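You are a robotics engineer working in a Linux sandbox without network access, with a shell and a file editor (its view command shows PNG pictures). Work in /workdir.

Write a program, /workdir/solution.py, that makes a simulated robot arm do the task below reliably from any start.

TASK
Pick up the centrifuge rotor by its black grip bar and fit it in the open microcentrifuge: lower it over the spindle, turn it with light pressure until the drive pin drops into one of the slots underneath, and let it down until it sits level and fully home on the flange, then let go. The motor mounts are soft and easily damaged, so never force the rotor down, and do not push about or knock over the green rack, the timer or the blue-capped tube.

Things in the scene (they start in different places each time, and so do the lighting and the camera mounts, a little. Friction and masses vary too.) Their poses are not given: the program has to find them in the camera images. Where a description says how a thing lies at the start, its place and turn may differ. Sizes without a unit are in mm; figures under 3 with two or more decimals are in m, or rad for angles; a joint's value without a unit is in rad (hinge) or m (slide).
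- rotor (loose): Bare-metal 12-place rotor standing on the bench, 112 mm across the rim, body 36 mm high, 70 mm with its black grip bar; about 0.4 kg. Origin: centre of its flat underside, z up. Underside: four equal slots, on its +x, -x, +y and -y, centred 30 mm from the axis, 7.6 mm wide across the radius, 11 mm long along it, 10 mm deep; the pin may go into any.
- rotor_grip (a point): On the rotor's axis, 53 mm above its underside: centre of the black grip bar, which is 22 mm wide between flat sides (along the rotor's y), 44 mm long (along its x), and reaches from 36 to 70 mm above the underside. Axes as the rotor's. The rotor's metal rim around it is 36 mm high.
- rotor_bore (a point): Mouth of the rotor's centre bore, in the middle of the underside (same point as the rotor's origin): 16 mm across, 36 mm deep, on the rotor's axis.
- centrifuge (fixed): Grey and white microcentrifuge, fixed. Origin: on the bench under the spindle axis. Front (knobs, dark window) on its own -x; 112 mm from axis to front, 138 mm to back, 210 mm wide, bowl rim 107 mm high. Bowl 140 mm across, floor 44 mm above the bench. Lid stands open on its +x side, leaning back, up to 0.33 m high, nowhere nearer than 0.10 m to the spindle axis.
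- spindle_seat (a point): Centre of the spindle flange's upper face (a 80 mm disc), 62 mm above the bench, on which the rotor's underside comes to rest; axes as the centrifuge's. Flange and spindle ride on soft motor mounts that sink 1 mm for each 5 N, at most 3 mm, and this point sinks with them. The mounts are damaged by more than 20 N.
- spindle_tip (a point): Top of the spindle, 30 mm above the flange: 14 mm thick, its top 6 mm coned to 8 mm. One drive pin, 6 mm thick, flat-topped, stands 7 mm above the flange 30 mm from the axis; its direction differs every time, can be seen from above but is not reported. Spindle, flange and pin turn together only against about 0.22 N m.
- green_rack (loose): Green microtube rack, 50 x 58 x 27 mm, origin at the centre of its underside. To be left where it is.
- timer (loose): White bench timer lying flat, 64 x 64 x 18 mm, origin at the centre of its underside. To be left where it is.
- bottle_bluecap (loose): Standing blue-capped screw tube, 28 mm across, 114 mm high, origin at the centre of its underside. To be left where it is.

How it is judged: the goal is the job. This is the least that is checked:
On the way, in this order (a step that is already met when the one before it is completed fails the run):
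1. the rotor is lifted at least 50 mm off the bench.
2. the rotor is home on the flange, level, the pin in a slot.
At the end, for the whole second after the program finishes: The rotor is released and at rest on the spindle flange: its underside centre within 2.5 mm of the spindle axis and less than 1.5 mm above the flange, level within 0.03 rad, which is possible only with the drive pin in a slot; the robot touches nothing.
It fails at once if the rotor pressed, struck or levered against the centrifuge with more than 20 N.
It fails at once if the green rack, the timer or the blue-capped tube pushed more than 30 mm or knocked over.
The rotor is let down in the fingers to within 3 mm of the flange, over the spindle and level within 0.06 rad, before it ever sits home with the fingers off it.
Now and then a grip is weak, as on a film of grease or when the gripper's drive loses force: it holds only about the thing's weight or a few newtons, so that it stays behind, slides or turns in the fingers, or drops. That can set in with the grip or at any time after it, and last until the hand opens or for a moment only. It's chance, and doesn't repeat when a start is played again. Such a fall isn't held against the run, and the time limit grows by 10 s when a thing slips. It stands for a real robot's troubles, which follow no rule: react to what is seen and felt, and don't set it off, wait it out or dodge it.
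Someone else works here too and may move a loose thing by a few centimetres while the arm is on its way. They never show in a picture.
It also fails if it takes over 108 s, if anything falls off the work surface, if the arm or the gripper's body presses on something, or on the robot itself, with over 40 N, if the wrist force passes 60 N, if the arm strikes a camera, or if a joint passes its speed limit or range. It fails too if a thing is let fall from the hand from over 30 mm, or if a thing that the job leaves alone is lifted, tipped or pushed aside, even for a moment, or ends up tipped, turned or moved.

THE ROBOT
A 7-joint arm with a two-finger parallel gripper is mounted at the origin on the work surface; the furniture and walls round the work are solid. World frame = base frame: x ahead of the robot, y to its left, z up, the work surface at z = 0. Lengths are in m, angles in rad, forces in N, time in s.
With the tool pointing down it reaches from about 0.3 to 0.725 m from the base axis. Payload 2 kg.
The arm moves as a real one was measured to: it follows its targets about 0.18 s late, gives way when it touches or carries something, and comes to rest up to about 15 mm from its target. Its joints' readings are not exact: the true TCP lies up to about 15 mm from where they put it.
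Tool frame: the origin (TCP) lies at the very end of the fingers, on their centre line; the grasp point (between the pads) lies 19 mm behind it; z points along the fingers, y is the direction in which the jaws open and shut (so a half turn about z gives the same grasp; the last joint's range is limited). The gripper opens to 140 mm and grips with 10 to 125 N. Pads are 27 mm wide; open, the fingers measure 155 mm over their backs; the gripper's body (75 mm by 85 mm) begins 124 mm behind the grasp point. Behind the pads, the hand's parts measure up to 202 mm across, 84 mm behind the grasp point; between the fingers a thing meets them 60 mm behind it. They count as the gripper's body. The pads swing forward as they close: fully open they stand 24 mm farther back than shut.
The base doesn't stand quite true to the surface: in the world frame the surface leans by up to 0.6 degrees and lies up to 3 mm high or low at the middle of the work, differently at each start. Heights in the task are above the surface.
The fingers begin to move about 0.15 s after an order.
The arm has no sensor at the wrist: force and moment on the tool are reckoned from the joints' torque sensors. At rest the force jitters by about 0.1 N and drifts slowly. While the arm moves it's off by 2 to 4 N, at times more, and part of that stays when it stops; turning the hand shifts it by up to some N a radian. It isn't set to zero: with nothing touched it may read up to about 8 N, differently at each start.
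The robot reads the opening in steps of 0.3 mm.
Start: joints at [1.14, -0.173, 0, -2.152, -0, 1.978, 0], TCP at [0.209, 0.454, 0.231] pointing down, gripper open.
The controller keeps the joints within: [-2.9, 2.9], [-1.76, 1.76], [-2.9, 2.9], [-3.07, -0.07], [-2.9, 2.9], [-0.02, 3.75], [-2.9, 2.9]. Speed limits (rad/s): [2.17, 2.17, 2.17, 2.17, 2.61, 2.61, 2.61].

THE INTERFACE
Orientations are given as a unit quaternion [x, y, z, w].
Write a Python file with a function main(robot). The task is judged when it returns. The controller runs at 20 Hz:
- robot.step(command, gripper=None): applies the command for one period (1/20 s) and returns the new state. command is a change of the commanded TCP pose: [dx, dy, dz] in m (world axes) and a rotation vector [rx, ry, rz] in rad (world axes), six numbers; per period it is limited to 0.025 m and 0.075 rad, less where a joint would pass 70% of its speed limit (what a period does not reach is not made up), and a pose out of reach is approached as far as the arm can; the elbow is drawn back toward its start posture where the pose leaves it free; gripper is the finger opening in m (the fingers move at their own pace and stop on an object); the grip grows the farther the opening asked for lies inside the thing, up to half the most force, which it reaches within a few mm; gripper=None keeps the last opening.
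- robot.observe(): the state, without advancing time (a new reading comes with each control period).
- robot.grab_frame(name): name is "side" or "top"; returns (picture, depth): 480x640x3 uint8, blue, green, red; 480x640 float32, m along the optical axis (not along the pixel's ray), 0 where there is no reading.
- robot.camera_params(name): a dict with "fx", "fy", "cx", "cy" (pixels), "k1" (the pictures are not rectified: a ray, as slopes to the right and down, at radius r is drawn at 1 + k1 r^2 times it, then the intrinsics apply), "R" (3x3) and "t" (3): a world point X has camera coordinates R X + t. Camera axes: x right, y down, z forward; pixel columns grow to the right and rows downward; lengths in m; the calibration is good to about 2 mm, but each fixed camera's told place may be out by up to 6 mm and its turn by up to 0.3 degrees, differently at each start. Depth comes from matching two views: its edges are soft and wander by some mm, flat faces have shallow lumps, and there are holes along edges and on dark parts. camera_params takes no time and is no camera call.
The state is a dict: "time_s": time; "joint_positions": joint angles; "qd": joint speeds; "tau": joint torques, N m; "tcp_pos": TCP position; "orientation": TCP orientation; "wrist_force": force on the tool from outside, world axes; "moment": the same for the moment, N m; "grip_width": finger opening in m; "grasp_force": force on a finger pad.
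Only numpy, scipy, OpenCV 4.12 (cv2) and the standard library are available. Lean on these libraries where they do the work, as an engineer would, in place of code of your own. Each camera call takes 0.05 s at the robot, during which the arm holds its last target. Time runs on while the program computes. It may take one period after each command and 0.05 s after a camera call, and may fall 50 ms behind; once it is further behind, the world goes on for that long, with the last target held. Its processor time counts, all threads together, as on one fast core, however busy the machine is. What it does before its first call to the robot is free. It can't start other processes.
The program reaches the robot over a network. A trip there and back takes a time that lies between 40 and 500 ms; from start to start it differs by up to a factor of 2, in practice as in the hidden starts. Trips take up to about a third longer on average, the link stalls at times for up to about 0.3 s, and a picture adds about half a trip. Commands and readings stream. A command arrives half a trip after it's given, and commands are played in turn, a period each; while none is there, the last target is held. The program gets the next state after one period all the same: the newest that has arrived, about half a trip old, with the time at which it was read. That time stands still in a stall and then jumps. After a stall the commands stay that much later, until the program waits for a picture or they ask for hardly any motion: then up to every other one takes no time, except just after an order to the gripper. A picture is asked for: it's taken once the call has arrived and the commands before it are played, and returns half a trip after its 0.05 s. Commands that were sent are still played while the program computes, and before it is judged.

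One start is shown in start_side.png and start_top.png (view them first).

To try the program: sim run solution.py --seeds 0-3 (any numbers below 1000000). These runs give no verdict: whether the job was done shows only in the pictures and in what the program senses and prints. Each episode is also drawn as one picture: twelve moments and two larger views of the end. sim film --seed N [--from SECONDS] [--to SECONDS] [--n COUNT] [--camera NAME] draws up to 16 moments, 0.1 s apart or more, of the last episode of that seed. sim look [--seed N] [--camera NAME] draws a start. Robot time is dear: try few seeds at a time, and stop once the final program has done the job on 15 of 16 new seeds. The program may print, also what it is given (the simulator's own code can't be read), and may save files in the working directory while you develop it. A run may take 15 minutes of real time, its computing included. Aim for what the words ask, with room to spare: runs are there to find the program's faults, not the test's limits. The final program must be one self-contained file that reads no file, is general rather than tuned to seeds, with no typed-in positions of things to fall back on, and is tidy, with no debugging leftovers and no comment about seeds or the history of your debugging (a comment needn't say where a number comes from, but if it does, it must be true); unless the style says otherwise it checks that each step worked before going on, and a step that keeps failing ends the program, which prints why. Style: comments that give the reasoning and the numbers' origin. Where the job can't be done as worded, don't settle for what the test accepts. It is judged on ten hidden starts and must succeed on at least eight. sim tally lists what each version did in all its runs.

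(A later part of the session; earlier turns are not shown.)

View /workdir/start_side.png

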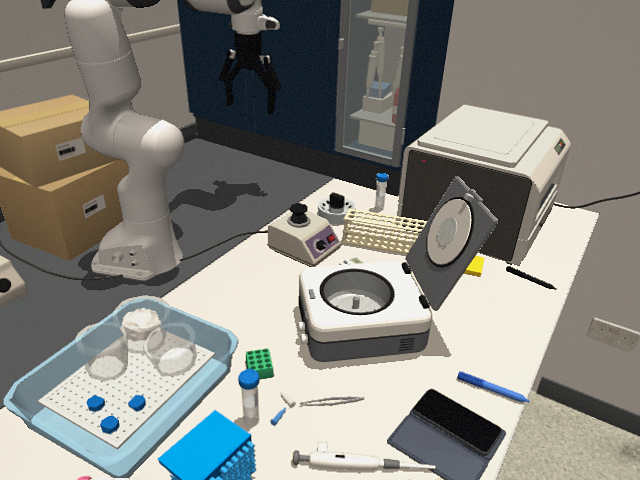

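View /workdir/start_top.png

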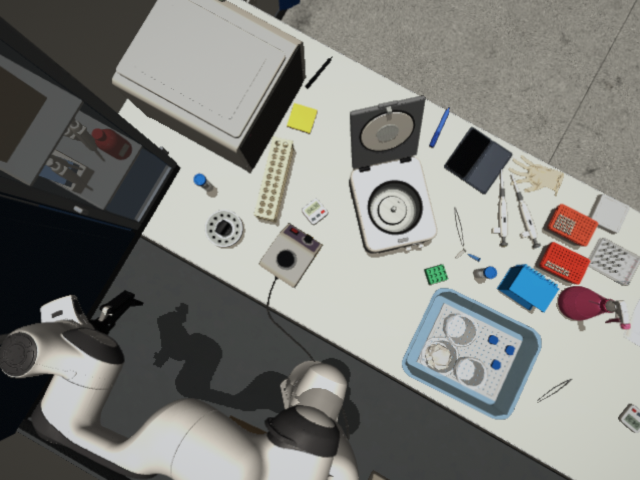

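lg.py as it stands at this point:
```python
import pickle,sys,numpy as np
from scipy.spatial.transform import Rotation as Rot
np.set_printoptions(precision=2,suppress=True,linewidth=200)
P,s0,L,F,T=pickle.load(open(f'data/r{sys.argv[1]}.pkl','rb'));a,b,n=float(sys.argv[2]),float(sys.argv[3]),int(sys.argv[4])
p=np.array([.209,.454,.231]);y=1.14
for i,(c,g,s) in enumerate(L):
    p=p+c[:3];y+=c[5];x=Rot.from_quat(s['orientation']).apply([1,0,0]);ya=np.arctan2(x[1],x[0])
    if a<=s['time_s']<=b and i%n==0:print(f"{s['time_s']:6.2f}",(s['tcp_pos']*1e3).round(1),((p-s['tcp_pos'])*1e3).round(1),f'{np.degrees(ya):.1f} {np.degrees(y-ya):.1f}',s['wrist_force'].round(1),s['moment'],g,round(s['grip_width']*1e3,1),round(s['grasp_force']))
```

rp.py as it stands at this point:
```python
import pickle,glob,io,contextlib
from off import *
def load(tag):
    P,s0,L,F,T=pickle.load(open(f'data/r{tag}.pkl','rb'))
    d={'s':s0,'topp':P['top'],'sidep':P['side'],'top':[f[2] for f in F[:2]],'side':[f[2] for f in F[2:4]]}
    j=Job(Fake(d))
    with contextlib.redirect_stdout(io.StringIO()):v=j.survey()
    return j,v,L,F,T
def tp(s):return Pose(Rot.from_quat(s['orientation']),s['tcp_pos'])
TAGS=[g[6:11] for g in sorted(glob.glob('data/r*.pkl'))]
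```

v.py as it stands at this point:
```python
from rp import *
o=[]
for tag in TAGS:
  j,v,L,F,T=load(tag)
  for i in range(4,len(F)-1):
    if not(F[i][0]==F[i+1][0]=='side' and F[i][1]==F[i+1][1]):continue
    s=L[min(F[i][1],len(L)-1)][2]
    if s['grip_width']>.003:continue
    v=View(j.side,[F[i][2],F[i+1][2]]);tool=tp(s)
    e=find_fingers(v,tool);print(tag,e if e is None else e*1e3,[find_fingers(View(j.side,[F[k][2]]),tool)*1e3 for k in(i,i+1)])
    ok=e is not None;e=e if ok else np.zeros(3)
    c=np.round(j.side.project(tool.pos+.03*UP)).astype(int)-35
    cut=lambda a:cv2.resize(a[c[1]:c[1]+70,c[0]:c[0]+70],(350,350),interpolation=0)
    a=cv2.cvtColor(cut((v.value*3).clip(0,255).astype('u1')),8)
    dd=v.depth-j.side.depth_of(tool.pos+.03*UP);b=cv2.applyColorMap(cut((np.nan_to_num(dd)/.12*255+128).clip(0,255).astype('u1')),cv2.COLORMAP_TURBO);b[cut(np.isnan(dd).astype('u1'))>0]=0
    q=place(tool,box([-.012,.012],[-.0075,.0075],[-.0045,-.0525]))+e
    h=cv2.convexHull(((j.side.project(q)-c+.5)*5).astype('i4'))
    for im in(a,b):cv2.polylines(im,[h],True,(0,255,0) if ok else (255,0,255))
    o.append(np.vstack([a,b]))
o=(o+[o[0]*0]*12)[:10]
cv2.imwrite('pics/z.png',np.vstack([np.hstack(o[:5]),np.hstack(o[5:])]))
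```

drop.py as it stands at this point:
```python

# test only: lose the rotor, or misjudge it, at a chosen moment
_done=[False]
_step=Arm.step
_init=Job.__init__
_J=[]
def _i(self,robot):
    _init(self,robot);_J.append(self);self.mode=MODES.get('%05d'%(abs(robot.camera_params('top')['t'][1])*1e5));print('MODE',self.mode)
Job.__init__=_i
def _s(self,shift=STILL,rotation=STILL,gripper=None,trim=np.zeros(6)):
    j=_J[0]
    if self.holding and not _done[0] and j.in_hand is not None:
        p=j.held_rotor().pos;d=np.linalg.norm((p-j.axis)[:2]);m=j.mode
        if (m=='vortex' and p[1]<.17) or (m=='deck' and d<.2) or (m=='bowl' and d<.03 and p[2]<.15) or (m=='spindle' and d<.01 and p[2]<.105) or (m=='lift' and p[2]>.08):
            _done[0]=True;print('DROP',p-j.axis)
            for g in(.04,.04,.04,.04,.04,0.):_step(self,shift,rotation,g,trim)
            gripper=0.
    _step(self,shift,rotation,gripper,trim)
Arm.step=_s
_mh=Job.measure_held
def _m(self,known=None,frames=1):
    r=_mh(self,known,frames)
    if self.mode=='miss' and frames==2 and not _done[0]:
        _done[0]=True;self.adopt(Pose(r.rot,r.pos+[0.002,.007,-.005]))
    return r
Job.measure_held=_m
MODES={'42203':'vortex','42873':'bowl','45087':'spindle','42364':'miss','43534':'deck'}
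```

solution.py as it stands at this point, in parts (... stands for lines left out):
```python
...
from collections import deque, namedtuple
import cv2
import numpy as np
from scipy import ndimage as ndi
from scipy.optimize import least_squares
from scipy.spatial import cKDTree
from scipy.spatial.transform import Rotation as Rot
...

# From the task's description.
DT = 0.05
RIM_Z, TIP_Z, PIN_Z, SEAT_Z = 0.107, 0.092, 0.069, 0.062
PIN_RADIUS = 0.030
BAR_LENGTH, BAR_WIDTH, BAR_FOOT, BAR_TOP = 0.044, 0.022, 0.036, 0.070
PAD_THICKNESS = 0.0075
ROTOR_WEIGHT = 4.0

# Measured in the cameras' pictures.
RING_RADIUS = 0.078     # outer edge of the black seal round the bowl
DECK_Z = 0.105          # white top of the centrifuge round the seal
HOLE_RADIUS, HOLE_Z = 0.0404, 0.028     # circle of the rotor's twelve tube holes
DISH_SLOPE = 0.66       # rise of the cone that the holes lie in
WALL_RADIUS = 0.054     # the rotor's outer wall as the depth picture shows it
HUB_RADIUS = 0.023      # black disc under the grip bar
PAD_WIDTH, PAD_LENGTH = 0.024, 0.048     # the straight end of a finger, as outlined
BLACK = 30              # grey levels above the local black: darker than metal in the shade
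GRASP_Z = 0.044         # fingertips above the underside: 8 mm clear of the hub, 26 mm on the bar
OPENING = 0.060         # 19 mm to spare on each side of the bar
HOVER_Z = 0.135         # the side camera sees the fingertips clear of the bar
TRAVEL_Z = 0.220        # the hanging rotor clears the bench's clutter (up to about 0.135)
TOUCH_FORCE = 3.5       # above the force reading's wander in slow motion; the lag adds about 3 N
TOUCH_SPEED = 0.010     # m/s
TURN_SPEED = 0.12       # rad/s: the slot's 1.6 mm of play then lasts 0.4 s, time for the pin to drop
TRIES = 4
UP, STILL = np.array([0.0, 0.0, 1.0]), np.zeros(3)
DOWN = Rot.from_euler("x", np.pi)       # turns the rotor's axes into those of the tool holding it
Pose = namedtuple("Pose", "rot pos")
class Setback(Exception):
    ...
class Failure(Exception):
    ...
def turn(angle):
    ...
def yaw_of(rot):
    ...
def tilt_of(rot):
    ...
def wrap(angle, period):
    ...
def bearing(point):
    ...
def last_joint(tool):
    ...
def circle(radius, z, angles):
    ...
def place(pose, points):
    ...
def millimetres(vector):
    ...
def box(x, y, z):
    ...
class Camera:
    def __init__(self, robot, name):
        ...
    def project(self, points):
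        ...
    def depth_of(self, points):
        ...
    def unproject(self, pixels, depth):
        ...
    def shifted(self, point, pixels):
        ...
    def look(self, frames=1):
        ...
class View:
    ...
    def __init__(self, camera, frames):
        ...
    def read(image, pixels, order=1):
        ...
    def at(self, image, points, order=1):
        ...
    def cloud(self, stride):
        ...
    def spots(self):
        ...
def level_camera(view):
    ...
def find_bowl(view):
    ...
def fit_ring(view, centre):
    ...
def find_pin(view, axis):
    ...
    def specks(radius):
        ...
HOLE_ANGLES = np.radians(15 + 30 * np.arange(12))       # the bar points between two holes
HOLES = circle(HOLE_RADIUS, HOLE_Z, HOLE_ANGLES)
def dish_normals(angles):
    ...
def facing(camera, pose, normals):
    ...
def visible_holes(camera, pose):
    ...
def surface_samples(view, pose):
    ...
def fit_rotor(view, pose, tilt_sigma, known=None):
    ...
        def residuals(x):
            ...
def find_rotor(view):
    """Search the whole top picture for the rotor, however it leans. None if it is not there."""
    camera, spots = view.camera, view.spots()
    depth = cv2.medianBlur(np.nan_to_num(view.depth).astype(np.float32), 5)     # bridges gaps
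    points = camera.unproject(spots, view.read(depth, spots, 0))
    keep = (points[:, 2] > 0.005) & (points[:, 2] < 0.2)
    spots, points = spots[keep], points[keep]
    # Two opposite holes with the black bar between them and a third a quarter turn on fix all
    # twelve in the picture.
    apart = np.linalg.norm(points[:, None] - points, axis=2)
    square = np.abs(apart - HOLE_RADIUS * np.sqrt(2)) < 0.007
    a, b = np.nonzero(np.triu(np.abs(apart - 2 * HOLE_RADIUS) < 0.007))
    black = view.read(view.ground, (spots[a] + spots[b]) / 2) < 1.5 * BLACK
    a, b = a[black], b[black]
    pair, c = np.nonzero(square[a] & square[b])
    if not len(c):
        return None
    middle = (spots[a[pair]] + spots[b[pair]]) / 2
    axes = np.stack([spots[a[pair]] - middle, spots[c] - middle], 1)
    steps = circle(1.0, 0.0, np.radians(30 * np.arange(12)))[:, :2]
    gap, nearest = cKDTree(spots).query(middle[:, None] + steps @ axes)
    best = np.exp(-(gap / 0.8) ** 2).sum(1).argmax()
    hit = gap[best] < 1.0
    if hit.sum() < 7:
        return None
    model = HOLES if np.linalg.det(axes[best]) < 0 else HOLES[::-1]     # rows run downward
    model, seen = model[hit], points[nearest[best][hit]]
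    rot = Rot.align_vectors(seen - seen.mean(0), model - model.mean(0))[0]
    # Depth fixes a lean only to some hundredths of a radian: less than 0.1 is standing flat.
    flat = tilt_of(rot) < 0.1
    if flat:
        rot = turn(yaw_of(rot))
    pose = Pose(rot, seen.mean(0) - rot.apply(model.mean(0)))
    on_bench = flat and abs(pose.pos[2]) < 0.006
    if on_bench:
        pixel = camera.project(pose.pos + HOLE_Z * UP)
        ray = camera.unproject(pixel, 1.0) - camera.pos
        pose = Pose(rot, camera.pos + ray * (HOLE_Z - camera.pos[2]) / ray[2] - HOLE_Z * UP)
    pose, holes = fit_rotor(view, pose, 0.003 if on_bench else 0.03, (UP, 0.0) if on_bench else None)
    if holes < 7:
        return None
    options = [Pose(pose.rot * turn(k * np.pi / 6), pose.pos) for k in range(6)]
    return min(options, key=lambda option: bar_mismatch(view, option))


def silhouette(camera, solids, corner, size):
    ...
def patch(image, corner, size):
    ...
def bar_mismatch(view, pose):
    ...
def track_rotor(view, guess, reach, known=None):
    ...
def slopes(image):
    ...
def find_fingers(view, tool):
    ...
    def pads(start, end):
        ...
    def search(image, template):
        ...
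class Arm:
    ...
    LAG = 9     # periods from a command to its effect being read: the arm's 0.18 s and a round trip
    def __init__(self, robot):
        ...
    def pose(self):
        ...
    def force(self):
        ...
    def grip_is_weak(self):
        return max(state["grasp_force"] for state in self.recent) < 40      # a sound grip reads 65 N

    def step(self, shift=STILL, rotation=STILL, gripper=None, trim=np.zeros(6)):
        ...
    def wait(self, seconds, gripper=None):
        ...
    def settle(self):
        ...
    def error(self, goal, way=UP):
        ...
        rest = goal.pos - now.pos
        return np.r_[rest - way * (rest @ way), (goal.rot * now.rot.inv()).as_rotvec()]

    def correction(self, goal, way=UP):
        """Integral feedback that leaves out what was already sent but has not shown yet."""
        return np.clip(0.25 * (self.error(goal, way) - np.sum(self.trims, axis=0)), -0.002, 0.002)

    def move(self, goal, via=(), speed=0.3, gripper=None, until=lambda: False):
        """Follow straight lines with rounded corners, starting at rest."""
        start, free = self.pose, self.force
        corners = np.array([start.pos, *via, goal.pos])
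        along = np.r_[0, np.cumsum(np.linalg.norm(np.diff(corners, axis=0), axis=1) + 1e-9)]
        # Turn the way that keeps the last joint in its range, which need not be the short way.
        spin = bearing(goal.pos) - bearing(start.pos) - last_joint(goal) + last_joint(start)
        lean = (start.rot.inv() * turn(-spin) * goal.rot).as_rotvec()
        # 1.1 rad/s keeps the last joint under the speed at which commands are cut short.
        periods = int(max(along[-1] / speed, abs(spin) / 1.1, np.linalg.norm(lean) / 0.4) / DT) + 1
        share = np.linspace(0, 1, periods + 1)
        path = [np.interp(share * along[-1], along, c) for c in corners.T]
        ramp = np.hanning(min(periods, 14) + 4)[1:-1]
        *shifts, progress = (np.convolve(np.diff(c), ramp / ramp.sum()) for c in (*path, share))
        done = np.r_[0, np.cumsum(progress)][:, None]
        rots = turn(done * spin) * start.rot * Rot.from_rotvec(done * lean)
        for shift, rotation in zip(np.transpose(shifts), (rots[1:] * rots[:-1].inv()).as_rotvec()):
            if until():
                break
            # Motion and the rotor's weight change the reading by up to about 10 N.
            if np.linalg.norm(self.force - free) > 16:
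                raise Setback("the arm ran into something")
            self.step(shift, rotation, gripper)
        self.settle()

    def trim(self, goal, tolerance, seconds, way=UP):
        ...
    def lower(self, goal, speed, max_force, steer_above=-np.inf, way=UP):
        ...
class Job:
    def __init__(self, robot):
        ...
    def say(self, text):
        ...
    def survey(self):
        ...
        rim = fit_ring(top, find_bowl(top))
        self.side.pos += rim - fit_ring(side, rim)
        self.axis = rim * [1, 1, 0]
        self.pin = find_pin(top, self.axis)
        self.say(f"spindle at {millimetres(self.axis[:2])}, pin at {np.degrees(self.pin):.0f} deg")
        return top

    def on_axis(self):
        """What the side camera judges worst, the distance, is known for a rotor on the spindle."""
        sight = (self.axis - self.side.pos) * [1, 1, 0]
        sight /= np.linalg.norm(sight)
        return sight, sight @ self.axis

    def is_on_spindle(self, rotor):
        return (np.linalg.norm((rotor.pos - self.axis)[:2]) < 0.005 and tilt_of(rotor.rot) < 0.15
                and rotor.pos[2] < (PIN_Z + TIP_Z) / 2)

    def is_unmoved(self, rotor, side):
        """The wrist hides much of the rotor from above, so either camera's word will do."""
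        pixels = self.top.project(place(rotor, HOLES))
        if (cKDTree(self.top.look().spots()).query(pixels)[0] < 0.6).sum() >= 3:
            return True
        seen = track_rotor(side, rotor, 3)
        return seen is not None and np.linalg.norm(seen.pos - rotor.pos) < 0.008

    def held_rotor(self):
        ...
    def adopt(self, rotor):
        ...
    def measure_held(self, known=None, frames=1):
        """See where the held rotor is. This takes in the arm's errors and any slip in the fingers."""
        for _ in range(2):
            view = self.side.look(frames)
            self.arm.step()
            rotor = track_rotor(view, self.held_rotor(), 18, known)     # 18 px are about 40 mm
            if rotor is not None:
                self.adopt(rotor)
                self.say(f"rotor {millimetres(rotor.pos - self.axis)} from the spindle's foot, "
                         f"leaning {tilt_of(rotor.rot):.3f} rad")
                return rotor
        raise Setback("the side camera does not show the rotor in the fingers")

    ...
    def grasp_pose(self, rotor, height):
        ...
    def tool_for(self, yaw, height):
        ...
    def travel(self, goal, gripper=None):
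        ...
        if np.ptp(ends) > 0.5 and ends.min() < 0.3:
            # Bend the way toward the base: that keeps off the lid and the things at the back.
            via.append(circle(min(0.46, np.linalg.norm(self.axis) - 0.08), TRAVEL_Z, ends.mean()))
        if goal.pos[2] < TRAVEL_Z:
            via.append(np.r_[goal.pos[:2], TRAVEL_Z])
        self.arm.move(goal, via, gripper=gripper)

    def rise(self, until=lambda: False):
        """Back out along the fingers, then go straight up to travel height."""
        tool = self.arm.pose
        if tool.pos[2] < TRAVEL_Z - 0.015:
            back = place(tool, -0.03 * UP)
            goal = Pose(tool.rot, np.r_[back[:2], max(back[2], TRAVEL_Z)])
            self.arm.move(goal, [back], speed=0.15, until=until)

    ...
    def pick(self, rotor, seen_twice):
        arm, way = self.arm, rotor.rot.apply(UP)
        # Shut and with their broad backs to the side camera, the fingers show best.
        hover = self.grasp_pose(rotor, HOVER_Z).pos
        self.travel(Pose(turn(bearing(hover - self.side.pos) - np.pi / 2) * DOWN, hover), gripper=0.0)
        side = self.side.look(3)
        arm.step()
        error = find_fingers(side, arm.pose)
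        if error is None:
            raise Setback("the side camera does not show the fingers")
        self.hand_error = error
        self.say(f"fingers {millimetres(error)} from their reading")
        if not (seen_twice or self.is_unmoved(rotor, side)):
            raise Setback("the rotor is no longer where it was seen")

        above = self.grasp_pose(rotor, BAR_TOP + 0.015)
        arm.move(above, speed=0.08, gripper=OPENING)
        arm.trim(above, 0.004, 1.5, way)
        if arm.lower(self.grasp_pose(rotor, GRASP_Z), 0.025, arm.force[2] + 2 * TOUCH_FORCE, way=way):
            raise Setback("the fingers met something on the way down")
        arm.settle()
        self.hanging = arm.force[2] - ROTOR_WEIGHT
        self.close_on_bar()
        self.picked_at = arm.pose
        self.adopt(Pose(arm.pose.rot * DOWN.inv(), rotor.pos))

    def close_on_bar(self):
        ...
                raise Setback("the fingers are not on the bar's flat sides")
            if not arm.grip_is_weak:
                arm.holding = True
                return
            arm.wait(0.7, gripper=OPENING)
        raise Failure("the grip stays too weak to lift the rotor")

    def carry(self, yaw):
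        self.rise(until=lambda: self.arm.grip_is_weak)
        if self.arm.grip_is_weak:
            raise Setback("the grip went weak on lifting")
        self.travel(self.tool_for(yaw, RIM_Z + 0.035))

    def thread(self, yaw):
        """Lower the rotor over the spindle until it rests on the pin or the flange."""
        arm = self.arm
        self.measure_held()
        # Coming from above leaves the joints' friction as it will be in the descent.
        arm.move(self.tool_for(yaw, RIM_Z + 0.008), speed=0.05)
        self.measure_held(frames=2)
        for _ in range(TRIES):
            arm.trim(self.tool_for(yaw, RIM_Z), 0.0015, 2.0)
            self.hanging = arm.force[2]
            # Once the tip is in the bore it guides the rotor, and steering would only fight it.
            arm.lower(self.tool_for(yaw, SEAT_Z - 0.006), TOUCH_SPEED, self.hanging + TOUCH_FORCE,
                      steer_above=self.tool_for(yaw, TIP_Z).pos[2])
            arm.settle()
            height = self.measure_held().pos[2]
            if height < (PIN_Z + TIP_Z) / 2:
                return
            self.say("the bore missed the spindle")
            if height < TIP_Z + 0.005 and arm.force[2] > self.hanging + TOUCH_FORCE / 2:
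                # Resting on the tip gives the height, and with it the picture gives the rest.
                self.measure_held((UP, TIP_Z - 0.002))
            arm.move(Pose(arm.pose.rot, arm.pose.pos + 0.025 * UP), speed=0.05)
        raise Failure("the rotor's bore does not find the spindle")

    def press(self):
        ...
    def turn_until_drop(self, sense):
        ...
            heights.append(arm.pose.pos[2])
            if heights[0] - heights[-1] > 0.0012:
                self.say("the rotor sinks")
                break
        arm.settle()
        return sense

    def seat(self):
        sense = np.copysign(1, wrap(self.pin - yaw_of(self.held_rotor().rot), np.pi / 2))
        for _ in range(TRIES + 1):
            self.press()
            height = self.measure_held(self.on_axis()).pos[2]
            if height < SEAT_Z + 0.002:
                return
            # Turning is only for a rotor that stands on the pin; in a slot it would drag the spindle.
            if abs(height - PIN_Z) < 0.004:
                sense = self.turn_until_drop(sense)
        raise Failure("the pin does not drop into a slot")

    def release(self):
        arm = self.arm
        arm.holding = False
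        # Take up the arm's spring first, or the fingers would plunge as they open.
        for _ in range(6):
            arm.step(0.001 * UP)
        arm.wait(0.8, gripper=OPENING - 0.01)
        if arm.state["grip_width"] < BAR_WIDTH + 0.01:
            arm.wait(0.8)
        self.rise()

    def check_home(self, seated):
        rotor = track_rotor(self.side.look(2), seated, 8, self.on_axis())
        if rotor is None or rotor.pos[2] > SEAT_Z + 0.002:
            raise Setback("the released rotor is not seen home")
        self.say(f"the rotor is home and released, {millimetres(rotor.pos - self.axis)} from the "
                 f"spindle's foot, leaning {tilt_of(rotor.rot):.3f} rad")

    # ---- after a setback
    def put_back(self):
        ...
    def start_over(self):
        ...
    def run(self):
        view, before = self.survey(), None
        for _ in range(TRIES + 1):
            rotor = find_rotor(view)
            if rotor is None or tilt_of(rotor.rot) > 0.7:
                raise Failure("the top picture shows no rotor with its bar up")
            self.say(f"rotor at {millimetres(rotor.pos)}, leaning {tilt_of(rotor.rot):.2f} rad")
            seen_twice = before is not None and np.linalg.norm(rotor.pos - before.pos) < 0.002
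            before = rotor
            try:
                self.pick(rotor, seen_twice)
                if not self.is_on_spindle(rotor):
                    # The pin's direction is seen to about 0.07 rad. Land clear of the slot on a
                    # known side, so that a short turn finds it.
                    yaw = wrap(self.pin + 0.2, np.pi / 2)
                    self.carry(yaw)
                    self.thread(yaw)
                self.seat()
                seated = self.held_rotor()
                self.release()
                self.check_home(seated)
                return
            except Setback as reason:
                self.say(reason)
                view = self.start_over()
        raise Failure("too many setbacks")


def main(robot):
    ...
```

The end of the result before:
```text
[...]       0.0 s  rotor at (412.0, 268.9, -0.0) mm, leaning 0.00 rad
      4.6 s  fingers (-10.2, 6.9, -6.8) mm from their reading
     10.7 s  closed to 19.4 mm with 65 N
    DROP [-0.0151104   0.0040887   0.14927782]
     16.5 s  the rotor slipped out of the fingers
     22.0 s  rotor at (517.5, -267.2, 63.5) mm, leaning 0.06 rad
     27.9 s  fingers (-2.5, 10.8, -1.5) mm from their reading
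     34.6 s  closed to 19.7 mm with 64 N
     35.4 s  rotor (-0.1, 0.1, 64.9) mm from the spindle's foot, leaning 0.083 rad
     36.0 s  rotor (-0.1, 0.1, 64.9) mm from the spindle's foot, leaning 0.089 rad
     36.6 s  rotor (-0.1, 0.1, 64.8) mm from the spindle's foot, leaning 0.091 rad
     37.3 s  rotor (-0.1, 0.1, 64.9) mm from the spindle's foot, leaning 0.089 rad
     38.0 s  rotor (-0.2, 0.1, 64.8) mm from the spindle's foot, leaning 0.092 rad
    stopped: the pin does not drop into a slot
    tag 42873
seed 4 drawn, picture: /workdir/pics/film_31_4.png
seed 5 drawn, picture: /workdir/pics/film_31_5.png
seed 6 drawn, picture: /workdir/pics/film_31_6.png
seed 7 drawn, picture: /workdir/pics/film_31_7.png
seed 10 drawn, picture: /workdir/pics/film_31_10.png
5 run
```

```bash
cd /workdir; python3 - <<'E'
import cv2,numpy as np
o=[cv2.imread(f'pics/film_31_{k}.png')[675:] for k in(5,7,10)]
cv2.imwrite('pics/h.png',np.vstack(o))
E
python3 lg.py 45087 39 57 10
```

View /workdir/pics/h.png

```text
 39.18 [ 511.1 -221.8  110. ] [ 0.4  0.4 -4.5] -21.9 -0.9 [-2.   3.4 -1. ] [ 0.31  0.52 -0.15] 0.0 60.1 0
 39.68 [ 511.3 -221.7  110.1] [ 0.2  0.3 -4.5] -21.9 -0.9 [-2.1  3.5 -1.1] [ 0.31  0.53 -0.14] 0.0 39.6 0
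 40.17 [ 511.3 -222.5  110.2] [ 0.2  1.1 -4.6] -22.0 -0.8 [-3.   3.5  1.5] [ 0.19  0.94 -0.13] 0.0 19.4 64
 41.11 [ 511.3 -222.5  110.2] [ 0.2  1.1 -4.6] -22.1 -1.5 [-3.   3.1  1.6] [ 0.09  0.94 -0.11] None 19.4 64
 41.60 [ 511.8 -222.9  110.3] [-0.3  1.5 -4.8] -23.7 -3.3 [-2.7  2.5  0.8] [-0.04  0.96  0.  ] None 19.4 64
 42.11 [ 512.  -223.1  109.9] [-0.5  1.7 -4.3] -27.0 -3.4 [-4.7  3.3  4. ] [0.2  1.54 0.09] None 19.4 65
 42.60 [ 511.9 -223.   109.9] [-0.4  1.7 -4.3] -30.4 -3.5 [-4.   2.7  4.3] [0.1  1.47 0.1 ] None 19.4 65
 43.11 [ 511.7 -223.   109.9] [-0.2  1.6 -4.3] -33.9 -3.4 [-2.9  3.2  3.5] [0.13 1.31 0.05] None 19.4 65
 43.60 [ 511.6 -223.   109.9] [-0.1  1.6 -4.4] -37.3 -3.4 [-3.6  3.4  3.7] [0.13 1.49 0.06] None 19.4 65
 44.11 [ 511.4 -223.   109.9] [ 0.1  1.6 -4.4] -40.9 -3.3 [-3.2  3.3  2.7] [0.06 1.44 0.04] None 19.4 65
 44.60 [ 511.3 -222.9  110. ] [ 0.2  1.6 -4.4] -44.3 -3.3 [-4.1  3.4  4.6] [0.12 1.7  0.06] None 19.4 65
 45.10 [ 511.2 -222.9  110. ] [ 0.3  1.5 -4.4] -47.8 -3.3 [-4.1  3.6  3.3] [0.14 1.64 0.05] None 19.4 65
 45.61 [ 511.1 -222.8  110. ] [ 0.4  1.4 -4.4] -51.3 -3.2 [-4.1  3.4  4.1] [0.18 1.66 0.07] None 19.4 65
 46.11 [ 511.  -222.8  110. ] [ 0.5  1.4 -4.5] -54.7 -3.2 [-4.7  3.1  3. ] [0.16 1.71 0.12] None 19.4 65
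 46.61 [ 510.9 -222.7  110.1] [ 0.6  1.3 -4.5] -58.2 -3.2 [-4.2  3.1  3.6] [0.26 1.64 0.1 ] None 19.4 65
 47.11 [ 510.8 -222.6  110.1] [ 0.7  1.3 -4.6] -61.7 -3.1 [-3.4  2.8  3.9] [0.29 1.5  0.1 ] None 19.4 65
 47.61 [ 510.7 -222.5  110.2] [ 0.8  1.1 -4.6] -65.1 -3.1 [-3.6  3.1  4.4] [0.45 1.52 0.11] None 19.4 65
 48.10 [ 510.6 -222.4  110.2] [ 0.9  1.  -4.7] -68.6 -3.1 [-2.6  3.9  3.6] [0.62 1.29 0.04] None 19.4 65
 48.61 [ 510.5 -222.3  110.3] [ 1.   0.9 -4.7] -72.1 -3.0 [-1.9  3.7  4.3] [0.71 1.2  0.02] None 19.4 65
 49.11 [ 510.5 -222.1  110.4] [ 1.   0.7 -4.8] -75.6 -3.0 [-2.7  4.1  4.5] [0.87 1.28 0.03] None 19.4 65
 49.61 [ 510.4 -221.9  110.4] [ 1.1  0.6 -4.9] -79.1 -2.9 [-0.8  3.9  4.8] [ 0.92  0.95 -0.05] None 19.4 65
 50.11 [ 510.3 -221.8  110.5] [ 1.1  0.4 -4.9] -82.5 -2.9 [-2.1  3.2  5.2] [0.91 1.13 0.03] None 19.4 65
 50.61 [ 510.3 -221.6  110.6] [ 1.2  0.2 -5.1] -86.0 -2.8 [-2.   3.9  3.5] [ 1.    1.02 -0.02] None 19.4 65
 51.11 [ 510.3 -221.3  110.7] [ 1.2 -0.1 -5.2] -89.5 -2.8 [-0.7  3.4  3.5] [ 0.98  0.8  -0.04] None 19.4 65
 51.61 [ 510.3 -221.1  111. ] [ 1.2 -0.3 -5.4] -92.9 -2.8 [-1.3  3.8  4.6] [ 1.12  0.88 -0.02] None 19.4 65
 52.11 [ 510.3 -220.9  111.1] [ 1.2 -0.5 -5.6] -96.4 -2.8 [-1.5  3.6  5. ] [1.13 0.91 0.01] None 19.4 65
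 52.61 [ 510.3 -220.7  111.3] [ 1.1 -0.7 -5.8] -99.8 -2.8 [-1.7  3.3  5. ] [1.14 0.93 0.01] None 19.4 65
 53.11 [ 510.4 -220.5  111.5] [ 1.1 -0.9 -6. ] -103.3 -2.8 [-2.1  2.9  5.3] [1.08 1.   0.05] None 19.4 65
 53.61 [ 510.4 -220.3  111.7] [ 1.  -1.1 -6.2] -106.7 -2.8 [-1.6  3.7  6.7] [1.32 0.94 0.01] None 19.4 65
 54.11 [ 510.4 -220.1  111.7] [ 1.  -1.3 -6.2] -110.2 -2.7 [-2.7  3.9  5.5] [1.32 1.11 0.02] None 19.4 65
 54.61 [ 510.5 -219.9  111.7] [ 1.  -1.5 -6.1] -113.7 -2.7 [-1.7  3.8  5.1] [ 1.32  0.95 -0.02] None 19.4 65
 55.10 [ 510.4 -219.6  110. ] [ 1.  -1.8 -4.5] -117.1 -1.4 [0.3 3.8 1.7] [ 0.99  0.67 -0.01] None 19.4 64
 55.88 [ 510.4 -219.6  110. ] [ 1.1 -1.8 -3.4] -118.0 -0.5 [0.  3.9 2. ] [1.01 0.73 0.  ] None 19.4 65
 56.38 [ 510.4 -219.6  110. ] [ 1.1 -1.8  1.6] -118.0 -0.5 [-0.1  3.8  1.7] [ 0.98  0.78 -0.  ] 0.049999999999999996 19.4 64
 56.88 [ 510.7 -219.7  110.1] [ 0.8 -1.7  1.5] -118.1 -0.4 [ 1.6  2.4 -0.9] [ 0.61 -0.01 -0.07] 0.049999999999999996 50.0 0
```

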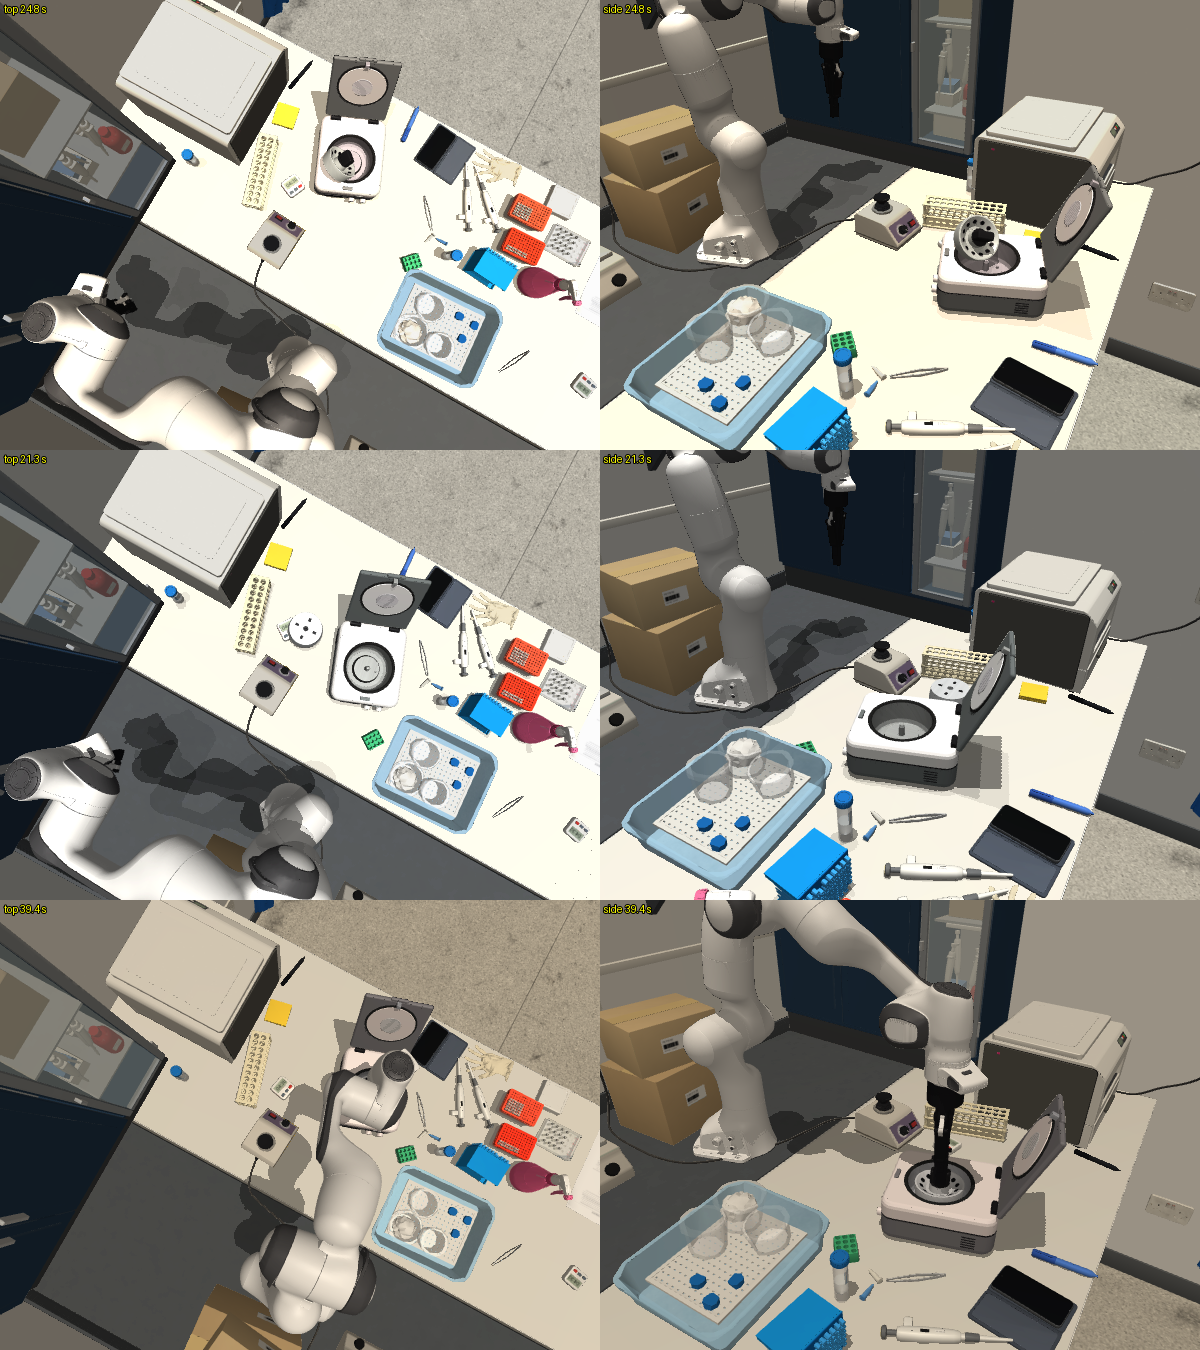

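```bash
cd /workdir; python3 - <<'E'
s=open('solution.py').read()
a=s.index("    def is_on_spindle");b=s.index("    def is_unmoved");s=s[:a]+s[b:]
a=s.index("    # Depth fixes a lean only");b=s.index("    if holes < 7:")
s=s[:a]+'''    pose = Pose(rot, seen.mean(0) - rot.apply(model.mean(0)))
    # Depth gives lean and height only roughly. A rotor that may be flat on the bench is so.
    if tilt_of(rot) < 0.12 and abs(pose.pos[2]) < 0.006:
        ray = place(pose, HOLE_Z * UP) - camera.pos
        centre = camera.pos + ray * (HOLE_Z - camera.pos[2]) / ray[2]
        pose, holes = fit_rotor(view, Pose(turn(yaw_of(rot)), centre - HOLE_Z * UP), 0.003, (UP, 0.0))
    else:
        pose, holes = fit_rotor(view, pose, 0.05)
'''+s[b:]
s=s.replace("        self.hanging = arm.force[2] - ROTOR_WEIGHT\n","").replace("ROTOR_WEIGHT = 4.0\n","")
s=s.replace("self.held_rotor(), 18, known)     # 18 px are about 40 mm","self.held_rotor(), 24, known)     # 24 px are about 55 mm")
a=s.index("    def seat(self)");b=s.index("    def release(self")
s=s[:a]+'''    def seat(self):
        sense = -1
        for _ in range(TRIES + 1):
            self.press()
            height = self.measure_held(self.on_axis()).pos[2]
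            if height < HOME_BELOW:
                return
            if height < PIN_Z + 0.004:      # any higher and it is not down on the pin yet
                sense = self.turn_until_drop(sense)
        raise Failure("the pin does not drop into a slot")

'''+s[b:]
s=s.replace("rotor is None or rotor.pos[2] > SEAT_Z + 0.002:","rotor is None or rotor.pos[2] > HOME_BELOW or tilt_of(rotor.rot) > 0.07:")
s=s.replace("    def check_home(self, seated):\n","    def check_home(self, seated):\n        \"\"\"A free rotor on the pin would stand at least 3 mm high and lean by about 0.1 rad.\"\"\"\n")
s=s.replace("TRIES = 4\n","HOME_BELOW = SEAT_Z + 0.002     # the picture gives the height to about 1 mm; the pin adds 7\nLAST_START = 80.0       # s: a fresh attempt takes over 30 s and would run out of time after this\nTRIES = 4\n")
a=s.index("                if not self.is_on_spindle");b=s.index("                self.seat()")
s=s[:a]+'''                # The pin's direction is seen to about 0.07 rad. Land clear of the slot on a known
                # side, so that a short clockwise turn finds it.
                yaw = wrap(self.pin + 0.2, np.pi / 2)
                self.carry(yaw)
                self.thread(yaw)
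'''+s[b:]
s=s.replace('''                view = self.start_over()
''','''                view = self.start_over()
                if self.arm.state["time_s"] > LAST_START:
                    raise Failure("no time is left for another attempt")
''')
open('solution.py','w').write(s)
E
cat > v.py <<'E'
from rp import *
import shutil
n=0;bad=0
for tag in [g[5:10] for g in glob.glob('old/r*.pkl')]:
    P,s0,L,F,T=pickle.load(open(f'old/r{tag}.pkl','rb'))
    d={'s':s0,'topp':P['top'],'sidep':P['side'],'top':[f[2] for f in F[:2]],'side':[f[2] for f in F[2:4]]}
    j=Job(Fake(d))
    with contextlib.redirect_stdout(io.StringIO()):v=j.survey()
    assert abs(find_rotor(v).pos[2])<1e-4
    for t in T:
        if t[2]<8 or t[4] is None:continue
        v=View(j.side,[F[t[0]-1][2]])
        for k in range(3):
            g=Pose(*t[4]);g=Pose(g.rot*Rot.from_rotvec(np.random.randn(3)*.025),g.pos+np.random.uniform(-1,1,3)*[.025,.025,.015])
            q=track_rotor(v,g,24,*t[3]);n+=1
            if q is None or np.linalg.norm(q.pos-t[4][1])>.003:bad+=1;print(tag,t[3] and bool(t[3][0]),(t[4][1]-j.axis)*1e3,q and (q.pos-j.axis)*1e3)
print(n,bad)
E
python3 v.py; sed -i "s/'42203':'vortex'/'42203':'lift'/" drop.py;  cat solution.py tail.py drop.py > dev.py; sim run dev.py --seeds 4,7,10 | grep -v drawn
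```

```text
41206 False [-0.29  0.35 67.65] [-0.23  3.88 64.71]
41206 False [-0.29  0.35 67.65] [-0.34  3.94 64.6 ]
41206 False [-0.29  0.35 67.65] [-0.22  3.79 64.77]
45087 False [-0.11 -1.61 69.01] [ 0.13  1.   67.18]
45087 False [-0.11 -1.61 69.01] [-0.15  0.73 67.11]
45087 False [-0.11 -1.61 69.01] [-0.02  0.89 67.17]
43710 False [-0.21 -7.49 73.39] [-0.24  0.75 66.84]
43710 False [-0.21 -7.49 73.39] [-0.23  1.38 66.53]
43710 False [-0.21 -7.49 73.39] [-0.1   0.86 66.81]
42873 False [ 0.14 -0.17 66.85] [ 0.03  2.76 64.49]
42873 False [ 0.14 -0.17 66.85] [ 0.11  2.93 64.43]
42873 False [ 0.14 -0.17 66.85] [ 0.06  2.73 64.5 ]
42491 False [-0.47 -0.86 68.42] [-0.03  2.18 65.99]
42491 False [-0.47 -0.86 68.42] [-0.08  2.03 66.07]
42491 False [-0.47 -0.86 68.42] [ 0.01  2.35 65.94]
201 15
seed 4: ran (66.09 s, 0.12 s of it while the program computed)
  peaks (forces smoothed over 0.04 s; joint_speed as a share of its limit): {'wrist_N': 6.96, 'joint_speed': 0.5}
  printed:
    MODE spindle
      0.0 s  spindle at (501.8, -206.4) mm, pin at 59 deg
      0.0 s  rotor at (452.7, 354.6, 0.0) mm, leaning 0.00 rad
      4.4 s  fingers (-18.8, 2.1, -6.6) mm from their reading
     11.1 s  closed to 21.1 mm with 23 N
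     12.9 s  closed to 21.1 mm with 24 N
     14.7 s  closed to 19.1 mm with 64 N
     20.5 s  rotor (-14.0, 35.3, 144.8) mm from the spindle's foot, leaning 0.028 rad
     23.1 s  rotor (-1.6, 1.1, 116.0) mm from the spindle's foot, leaning 0.008 rad
    DROP [ 0.0009646  -0.00051017  0.10479996]
     25.9 s  the rotor slipped out of the fingers
     31.4 s  rotor at (502.9, -205.4, 65.0) mm, leaning 0.12 rad
     36.7 s  fingers (-10.5, 10.1, -5.2) mm from their reading
     44.2 s  closed to 19.7 mm with 63 N
     47.9 s  rotor (-4.5, 6.0, 145.7) mm from the spindle's foot, leaning 0.028 rad
     50.1 s  rotor (0.3, -2.2, 117.6) mm from the spindle's foot, leaning 0.009 rad
     58.2 s  rotor (-0.1, 2.4, 66.4) mm from the spindle's foot, leaning 0.013 rad
     58.8 s  rotor (-0.5, 0.1, 68.1) mm from the spindle's foot, leaning 0.020 rad
     60.3 s  the rotor sinks
     61.2 s  rotor (0.1, 0.1, 61.4) mm from the spindle's foot, leaning 0.012 rad
     64.1 s  the rotor is home and released, (1.1, -0.1, 61.6) mm from the spindle's foot, leaning 0.012 rad
    tag 45087
seed 7: ran (53.83 s, 0.07 s of it while the program computed)
  peaks (forces smoothed over 0.04 s; joint_speed as a share of its limit): {'wrist_N': 7.72, 'joint_speed': 0.4}
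  printed:
    MODE lift
      0.0 s  spindle at (435.8, -252.8) mm, pin at 247 deg
      0.0 s  rotor at (443.1, 288.7, -0.0) mm, leaning 0.00 rad
      4.8 s  fingers (-6.2, 2.7, -5.8) mm from their reading
     10.3 s  closed to 19.4 mm with 64 N
    DROP [0.00623574 0.54337425 0.08142307]
     12.7 s  the rotor slipped out of the fingers
     15.3 s  rotor at (461.6, 319.8, -0.0) mm, leaning 0.00 rad
     19.5 s  fingers (-6.8, 6.0, -8.6) mm from their reading
     26.2 s  closed to 20.8 mm with 28 N
     28.0 s  closed to 19.1 mm with 65 N
     34.2 s  rotor (3.4, 22.0, 150.9) mm from the spindle's foot, leaning 0.017 rad
     36.8 s  rotor (4.2, -4.6, 119.9) mm from the spindle's foot, leaning 0.011 rad
     45.3 s  rotor (0.1, 0.6, 67.0) mm from the spindle's foot, leaning 0.003 rad
     46.0 s  rotor (0.1, 0.0, 67.4) mm from the spindle's foot, leaning 0.002 rad
     47.8 s  the rotor sinks
     48.8 s  rotor (0.0, 0.0, 60.9) mm from the spindle's foot, leaning 0.008 rad
     51.8 s  the rotor is home and released, (0.1, 0.0, 61.6) mm from the spindle's foot, leaning 0.002 rad
    tag 42203
seed 10: ran (57.67 s, 0.05 s of it while the program computed)
  peaks (forces smoothed over 0.04 s; joint_speed as a share of its limit): {'wrist_N': 6.22, 'joint_speed': 0.42}
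  printed:
    MODE bowl
      0.0 s  spindle at (516.4, -267.1) mm, pin at 250 deg
      0.0 s  rotor at (412.0, 268.9, -0.0) mm, leaning 0.00 rad
      4.5 s  fingers (-10.2, 5.0, -5.9) mm from their reading
     10.5 s  closed to 19.4 mm with 65 N
    DROP [-0.01500133  0.00392699  0.14864764]
     16.6 s  the rotor slipped out of the fingers
     22.2 s  rotor at (517.6, -268.2, 63.5) mm, leaning 0.10 rad
     28.1 s  fingers (-2.6, 10.4, -1.7) mm from their reading
     35.0 s  closed to 19.7 mm with 63 N
     38.9 s  rotor (-8.6, -2.8, 144.8) mm from the spindle's foot, leaning 0.050 rad
     41.2 s  rotor (-0.0, -0.6, 120.0) mm from the spindle's foot, leaning 0.031 rad
     49.0 s  rotor (0.4, 2.6, 65.7) mm from the spindle's foot, leaning 0.002 rad
     49.6 s  rotor (0.2, 0.1, 67.4) mm from the spindle's foot, leaning 0.010 rad
     51.8 s  the rotor sinks
     52.8 s  rotor (0.5, -0.0, 61.7) mm from the spindle's foot, leaning 0.002 rad
     55.7 s  the rotor is home and released, (0.8, -0.0, 61.2) mm from the spindle's foot, leaning 0.008 rad
    tag 42873
3 run
```

```bash
cd /workdir; python3 - <<'E'
s=open('solution.py').read()
s=s.replace("< 40      # a sound grip reads 65 N","< 50      # a sound grip reads 63 to 65 N")
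s=s.replace("speed=0.3, gripper=None, until=lambda: False):","speed=0.3, gripper=None, mind_grip=False):")
s=s.replace('''            if until():
                break
''','''            if mind_grip and self.grip_is_weak:
                raise Setback("the grip went weak")
''')
s=s.replace("def rise(self, until=lambda: False):","def rise(self, mind_grip=False):").replace("speed=0.15, until=until)","speed=0.15, mind_grip=mind_grip)")
a=s.index("    def carry(self");b=s.index("    def thread(self")
s=s[:a]+'''    def lift(self):
        """Over the place of the grasp a failing grip can still be set down; over the clutter not."""
        self.rise(mind_grip=True)
        view = self.side.look()
        self.arm.step()
        expected = self.held_rotor()
        seen = track_rotor(view, expected, 12, self.as_far_as(expected.pos))
        # The two cameras may disagree by a few mm. Unseen, the rotor is left to the opening's check.
        if self.arm.grip_is_weak or (seen is not None and seen.pos[2] < expected.pos[2] - 0.008):
            raise Setback("the rotor is not held firmly")

'''+s[b:]
s=s.replace('''                self.carry(yaw)
''','''                self.travel(self.tool_for(yaw, RIM_Z + 0.035))
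''').replace('''                self.pick(rotor, seen_twice)
''','''                self.pick(rotor, seen_twice)
                self.lift()
''')
a=s.index("    def on_axis(self");b=s.index("    def is_unmoved")
s=s[:a]+'''    def as_far_as(self, point):
        """Pins what the side camera judges worst, the distance, to that of a known point."""
        sight = (point - self.side.pos) * [1, 1, 0]
        sight /= np.linalg.norm(sight)
        return sight, sight @ point

'''+s[b:]
s=s.replace("self.on_axis()","self.as_far_as(self.axis)")
open('solution.py','w').write(s)
E
rm data/r*.pkl; cat solution.py tail.py > dev.py; sim run dev.py --seeds 100-103 | grep -v drawn; python3 - <<'E'
from rp import *
for tag in TAGS:
    j,v,L,F,T=load(tag)
    for t in T:
        if t[2]==12:print(tag,t[4] and (t[4][1]-t[1][1])*1e3)
E
```

```text
seed 100: ran (36.43 s, 0.09 s of it while the program computed)
  peaks (forces smoothed over 0.04 s; joint_speed as a share of its limit): {'wrist_N': 6.26, 'joint_speed': 0.45}
  printed:
      0.0 s  spindle at (461.0, -208.8) mm, pin at 159 deg
      0.0 s  rotor at (453.7, 228.0, -0.0) mm, leaning 0.00 rad
      4.8 s  fingers (-13.4, -4.3, -4.5) mm from their reading
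     10.7 s  closed to 19.1 mm with 65 N
     17.0 s  rotor (-13.3, 21.7, 148.5) mm from the spindle's foot, leaning 0.028 rad
     19.6 s  rotor (2.7, -1.4, 117.1) mm from the spindle's foot, leaning 0.011 rad
     28.1 s  rotor (0.3, 2.4, 66.1) mm from the spindle's foot, leaning 0.005 rad
     28.8 s  rotor (0.4, 0.0, 67.7) mm from the spindle's foot, leaning 0.013 rad
     30.5 s  the rotor sinks
     31.5 s  rotor (1.1, 0.0, 61.9) mm from the spindle's foot, leaning 0.017 rad
     34.4 s  the rotor is home and released, (0.8, 0.1, 61.0) mm from the spindle's foot, leaning 0.015 rad
    tag 43439
seed 101: ran (37.61 s, 0.08 s of it while the program computed)
  peaks (forces smoothed over 0.04 s; joint_speed as a share of its limit): {'wrist_N': 5.11, 'joint_speed': 0.47}
  printed:
      0.0 s  spindle at (521.7, -170.8) mm, pin at 9 deg
      0.0 s  rotor at (555.8, 247.3, -0.0) mm, leaning 0.00 rad
      5.5 s  fingers (-6.6, 3.3, -0.5) mm from their reading
     11.2 s  closed to 19.4 mm with 65 N
     17.5 s  rotor (0.8, 16.7, 143.7) mm from the spindle's foot, leaning 0.014 rad
     20.0 s  rotor (-0.3, 0.7, 117.7) mm from the spindle's foot, leaning 0.025 rad
     28.9 s  rotor (0.6, 0.3, 66.9) mm from the spindle's foot, leaning 0.024 rad
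     29.7 s  rotor (0.7, -0.0, 67.0) mm from the spindle's foot, leaning 0.032 rad
     31.5 s  the rotor sinks
     32.5 s  rotor (-0.3, 0.1, 61.2) mm from the spindle's foot, leaning 0.011 rad
     35.5 s  the rotor is home and released, (-0.3, 0.0, 61.4) mm from the spindle's foot, leaning 0.007 rad
    tag 44404
seed 102: ran (43.62 s, 0.09 s of it while the program computed)
  peaks (forces smoothed over 0.04 s; joint_speed as a share of its limit): {'wrist_N': 7.18, 'joint_speed': 0.25}; upsets: ['rotor was moved 26 mm at 2.4 s']
  printed:
      0.0 s  spindle at (432.8, -177.4) mm, pin at 145 deg
      0.0 s  rotor at (465.1, 263.3, -0.0) mm, leaning 0.00 rad
      4.1 s  fingers (-3.4, 7.6, -4.4) mm from their reading
      4.1 s  the rotor is no longer where it was seen
      8.5 s  rotor at (440.8, 271.3, -0.0) mm, leaning 0.00 rad
     12.3 s  fingers (-3.1, 10.4, -1.8) mm from their reading
     17.7 s  closed to 19.4 mm with 66 N
     23.8 s  rotor (-6.4, 9.9, 151.2) mm from the spindle's foot, leaning 0.010 rad
     26.1 s  rotor (4.3, -3.9, 118.5) mm from the spindle's foot, leaning 0.010 rad
     34.6 s  rotor (0.1, -0.3, 67.8) mm from the spindle's foot, leaning 0.004 rad
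     35.2 s  rotor (0.1, 0.0, 67.5) mm from the spindle's foot, leaning 0.004 rad
     37.9 s  the rotor sinks
     38.8 s  rotor (0.5, 0.0, 61.1) mm from the spindle's foot, leaning 0.005 rad
     41.8 s  the rotor is home and released, (0.2, 0.0, 61.5) mm from the spindle's foot, leaning 0.008 rad
    tag 43159
seed 103: ran (43.37 s, 0.09 s of it while the program computed)
  peaks (forces smoothed over 0.04 s; joint_speed as a share of its limit): {'wrist_N': 6.54, 'joint_speed': 0.38}; upsets: ['rotor was moved 18 mm at 2.5 s']
  printed:
      0.0 s  spindle at (460.1, -236.0) mm, pin at 262 deg
      0.0 s  rotor at (419.5, 313.3, 0.0) mm, leaning 0.00 rad
      4.5 s  fingers (-10.1, 14.7, -1.0) mm from their reading
      4.5 s  the rotor is no longer where it was seen
      8.7 s  rotor at (419.4, 295.4, 0.0) mm, leaning 0.00 rad
     12.7 s  fingers (-8.1, 14.0, 0.4) mm from their reading
     18.4 s  closed to 19.4 mm with 64 N
     25.0 s  rotor (-11.2, 11.7, 147.4) mm from the spindle's foot, leaning 0.007 rad
     27.5 s  rotor (-1.7, 0.6, 115.8) mm from the spindle's foot, leaning 0.010 rad
     34.2 s  rotor (0.2, 2.6, 66.0) mm from the spindle's foot, leaning 0.007 rad
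     34.9 s  rotor (0.1, 0.0, 68.0) mm from the spindle's foot, leaning 0.007 rad
     36.6 s  the rotor sinks
     38.4 s  rotor (0.2, 0.0, 60.9) mm from the spindle's foot, leaning 0.012 rad
     41.4 s  the rotor is home and released, (0.5, 0.0, 61.2) mm from the spindle's foot, leaning 0.005 rad
    tag 44941
4 run
43159 [0.81 0.12 1.91]
43439 [-1.57  0.11  1.23]
44404 [ 1.88 -0.03  1.99]
44941 [-1.02  0.07  2.4 ]
```

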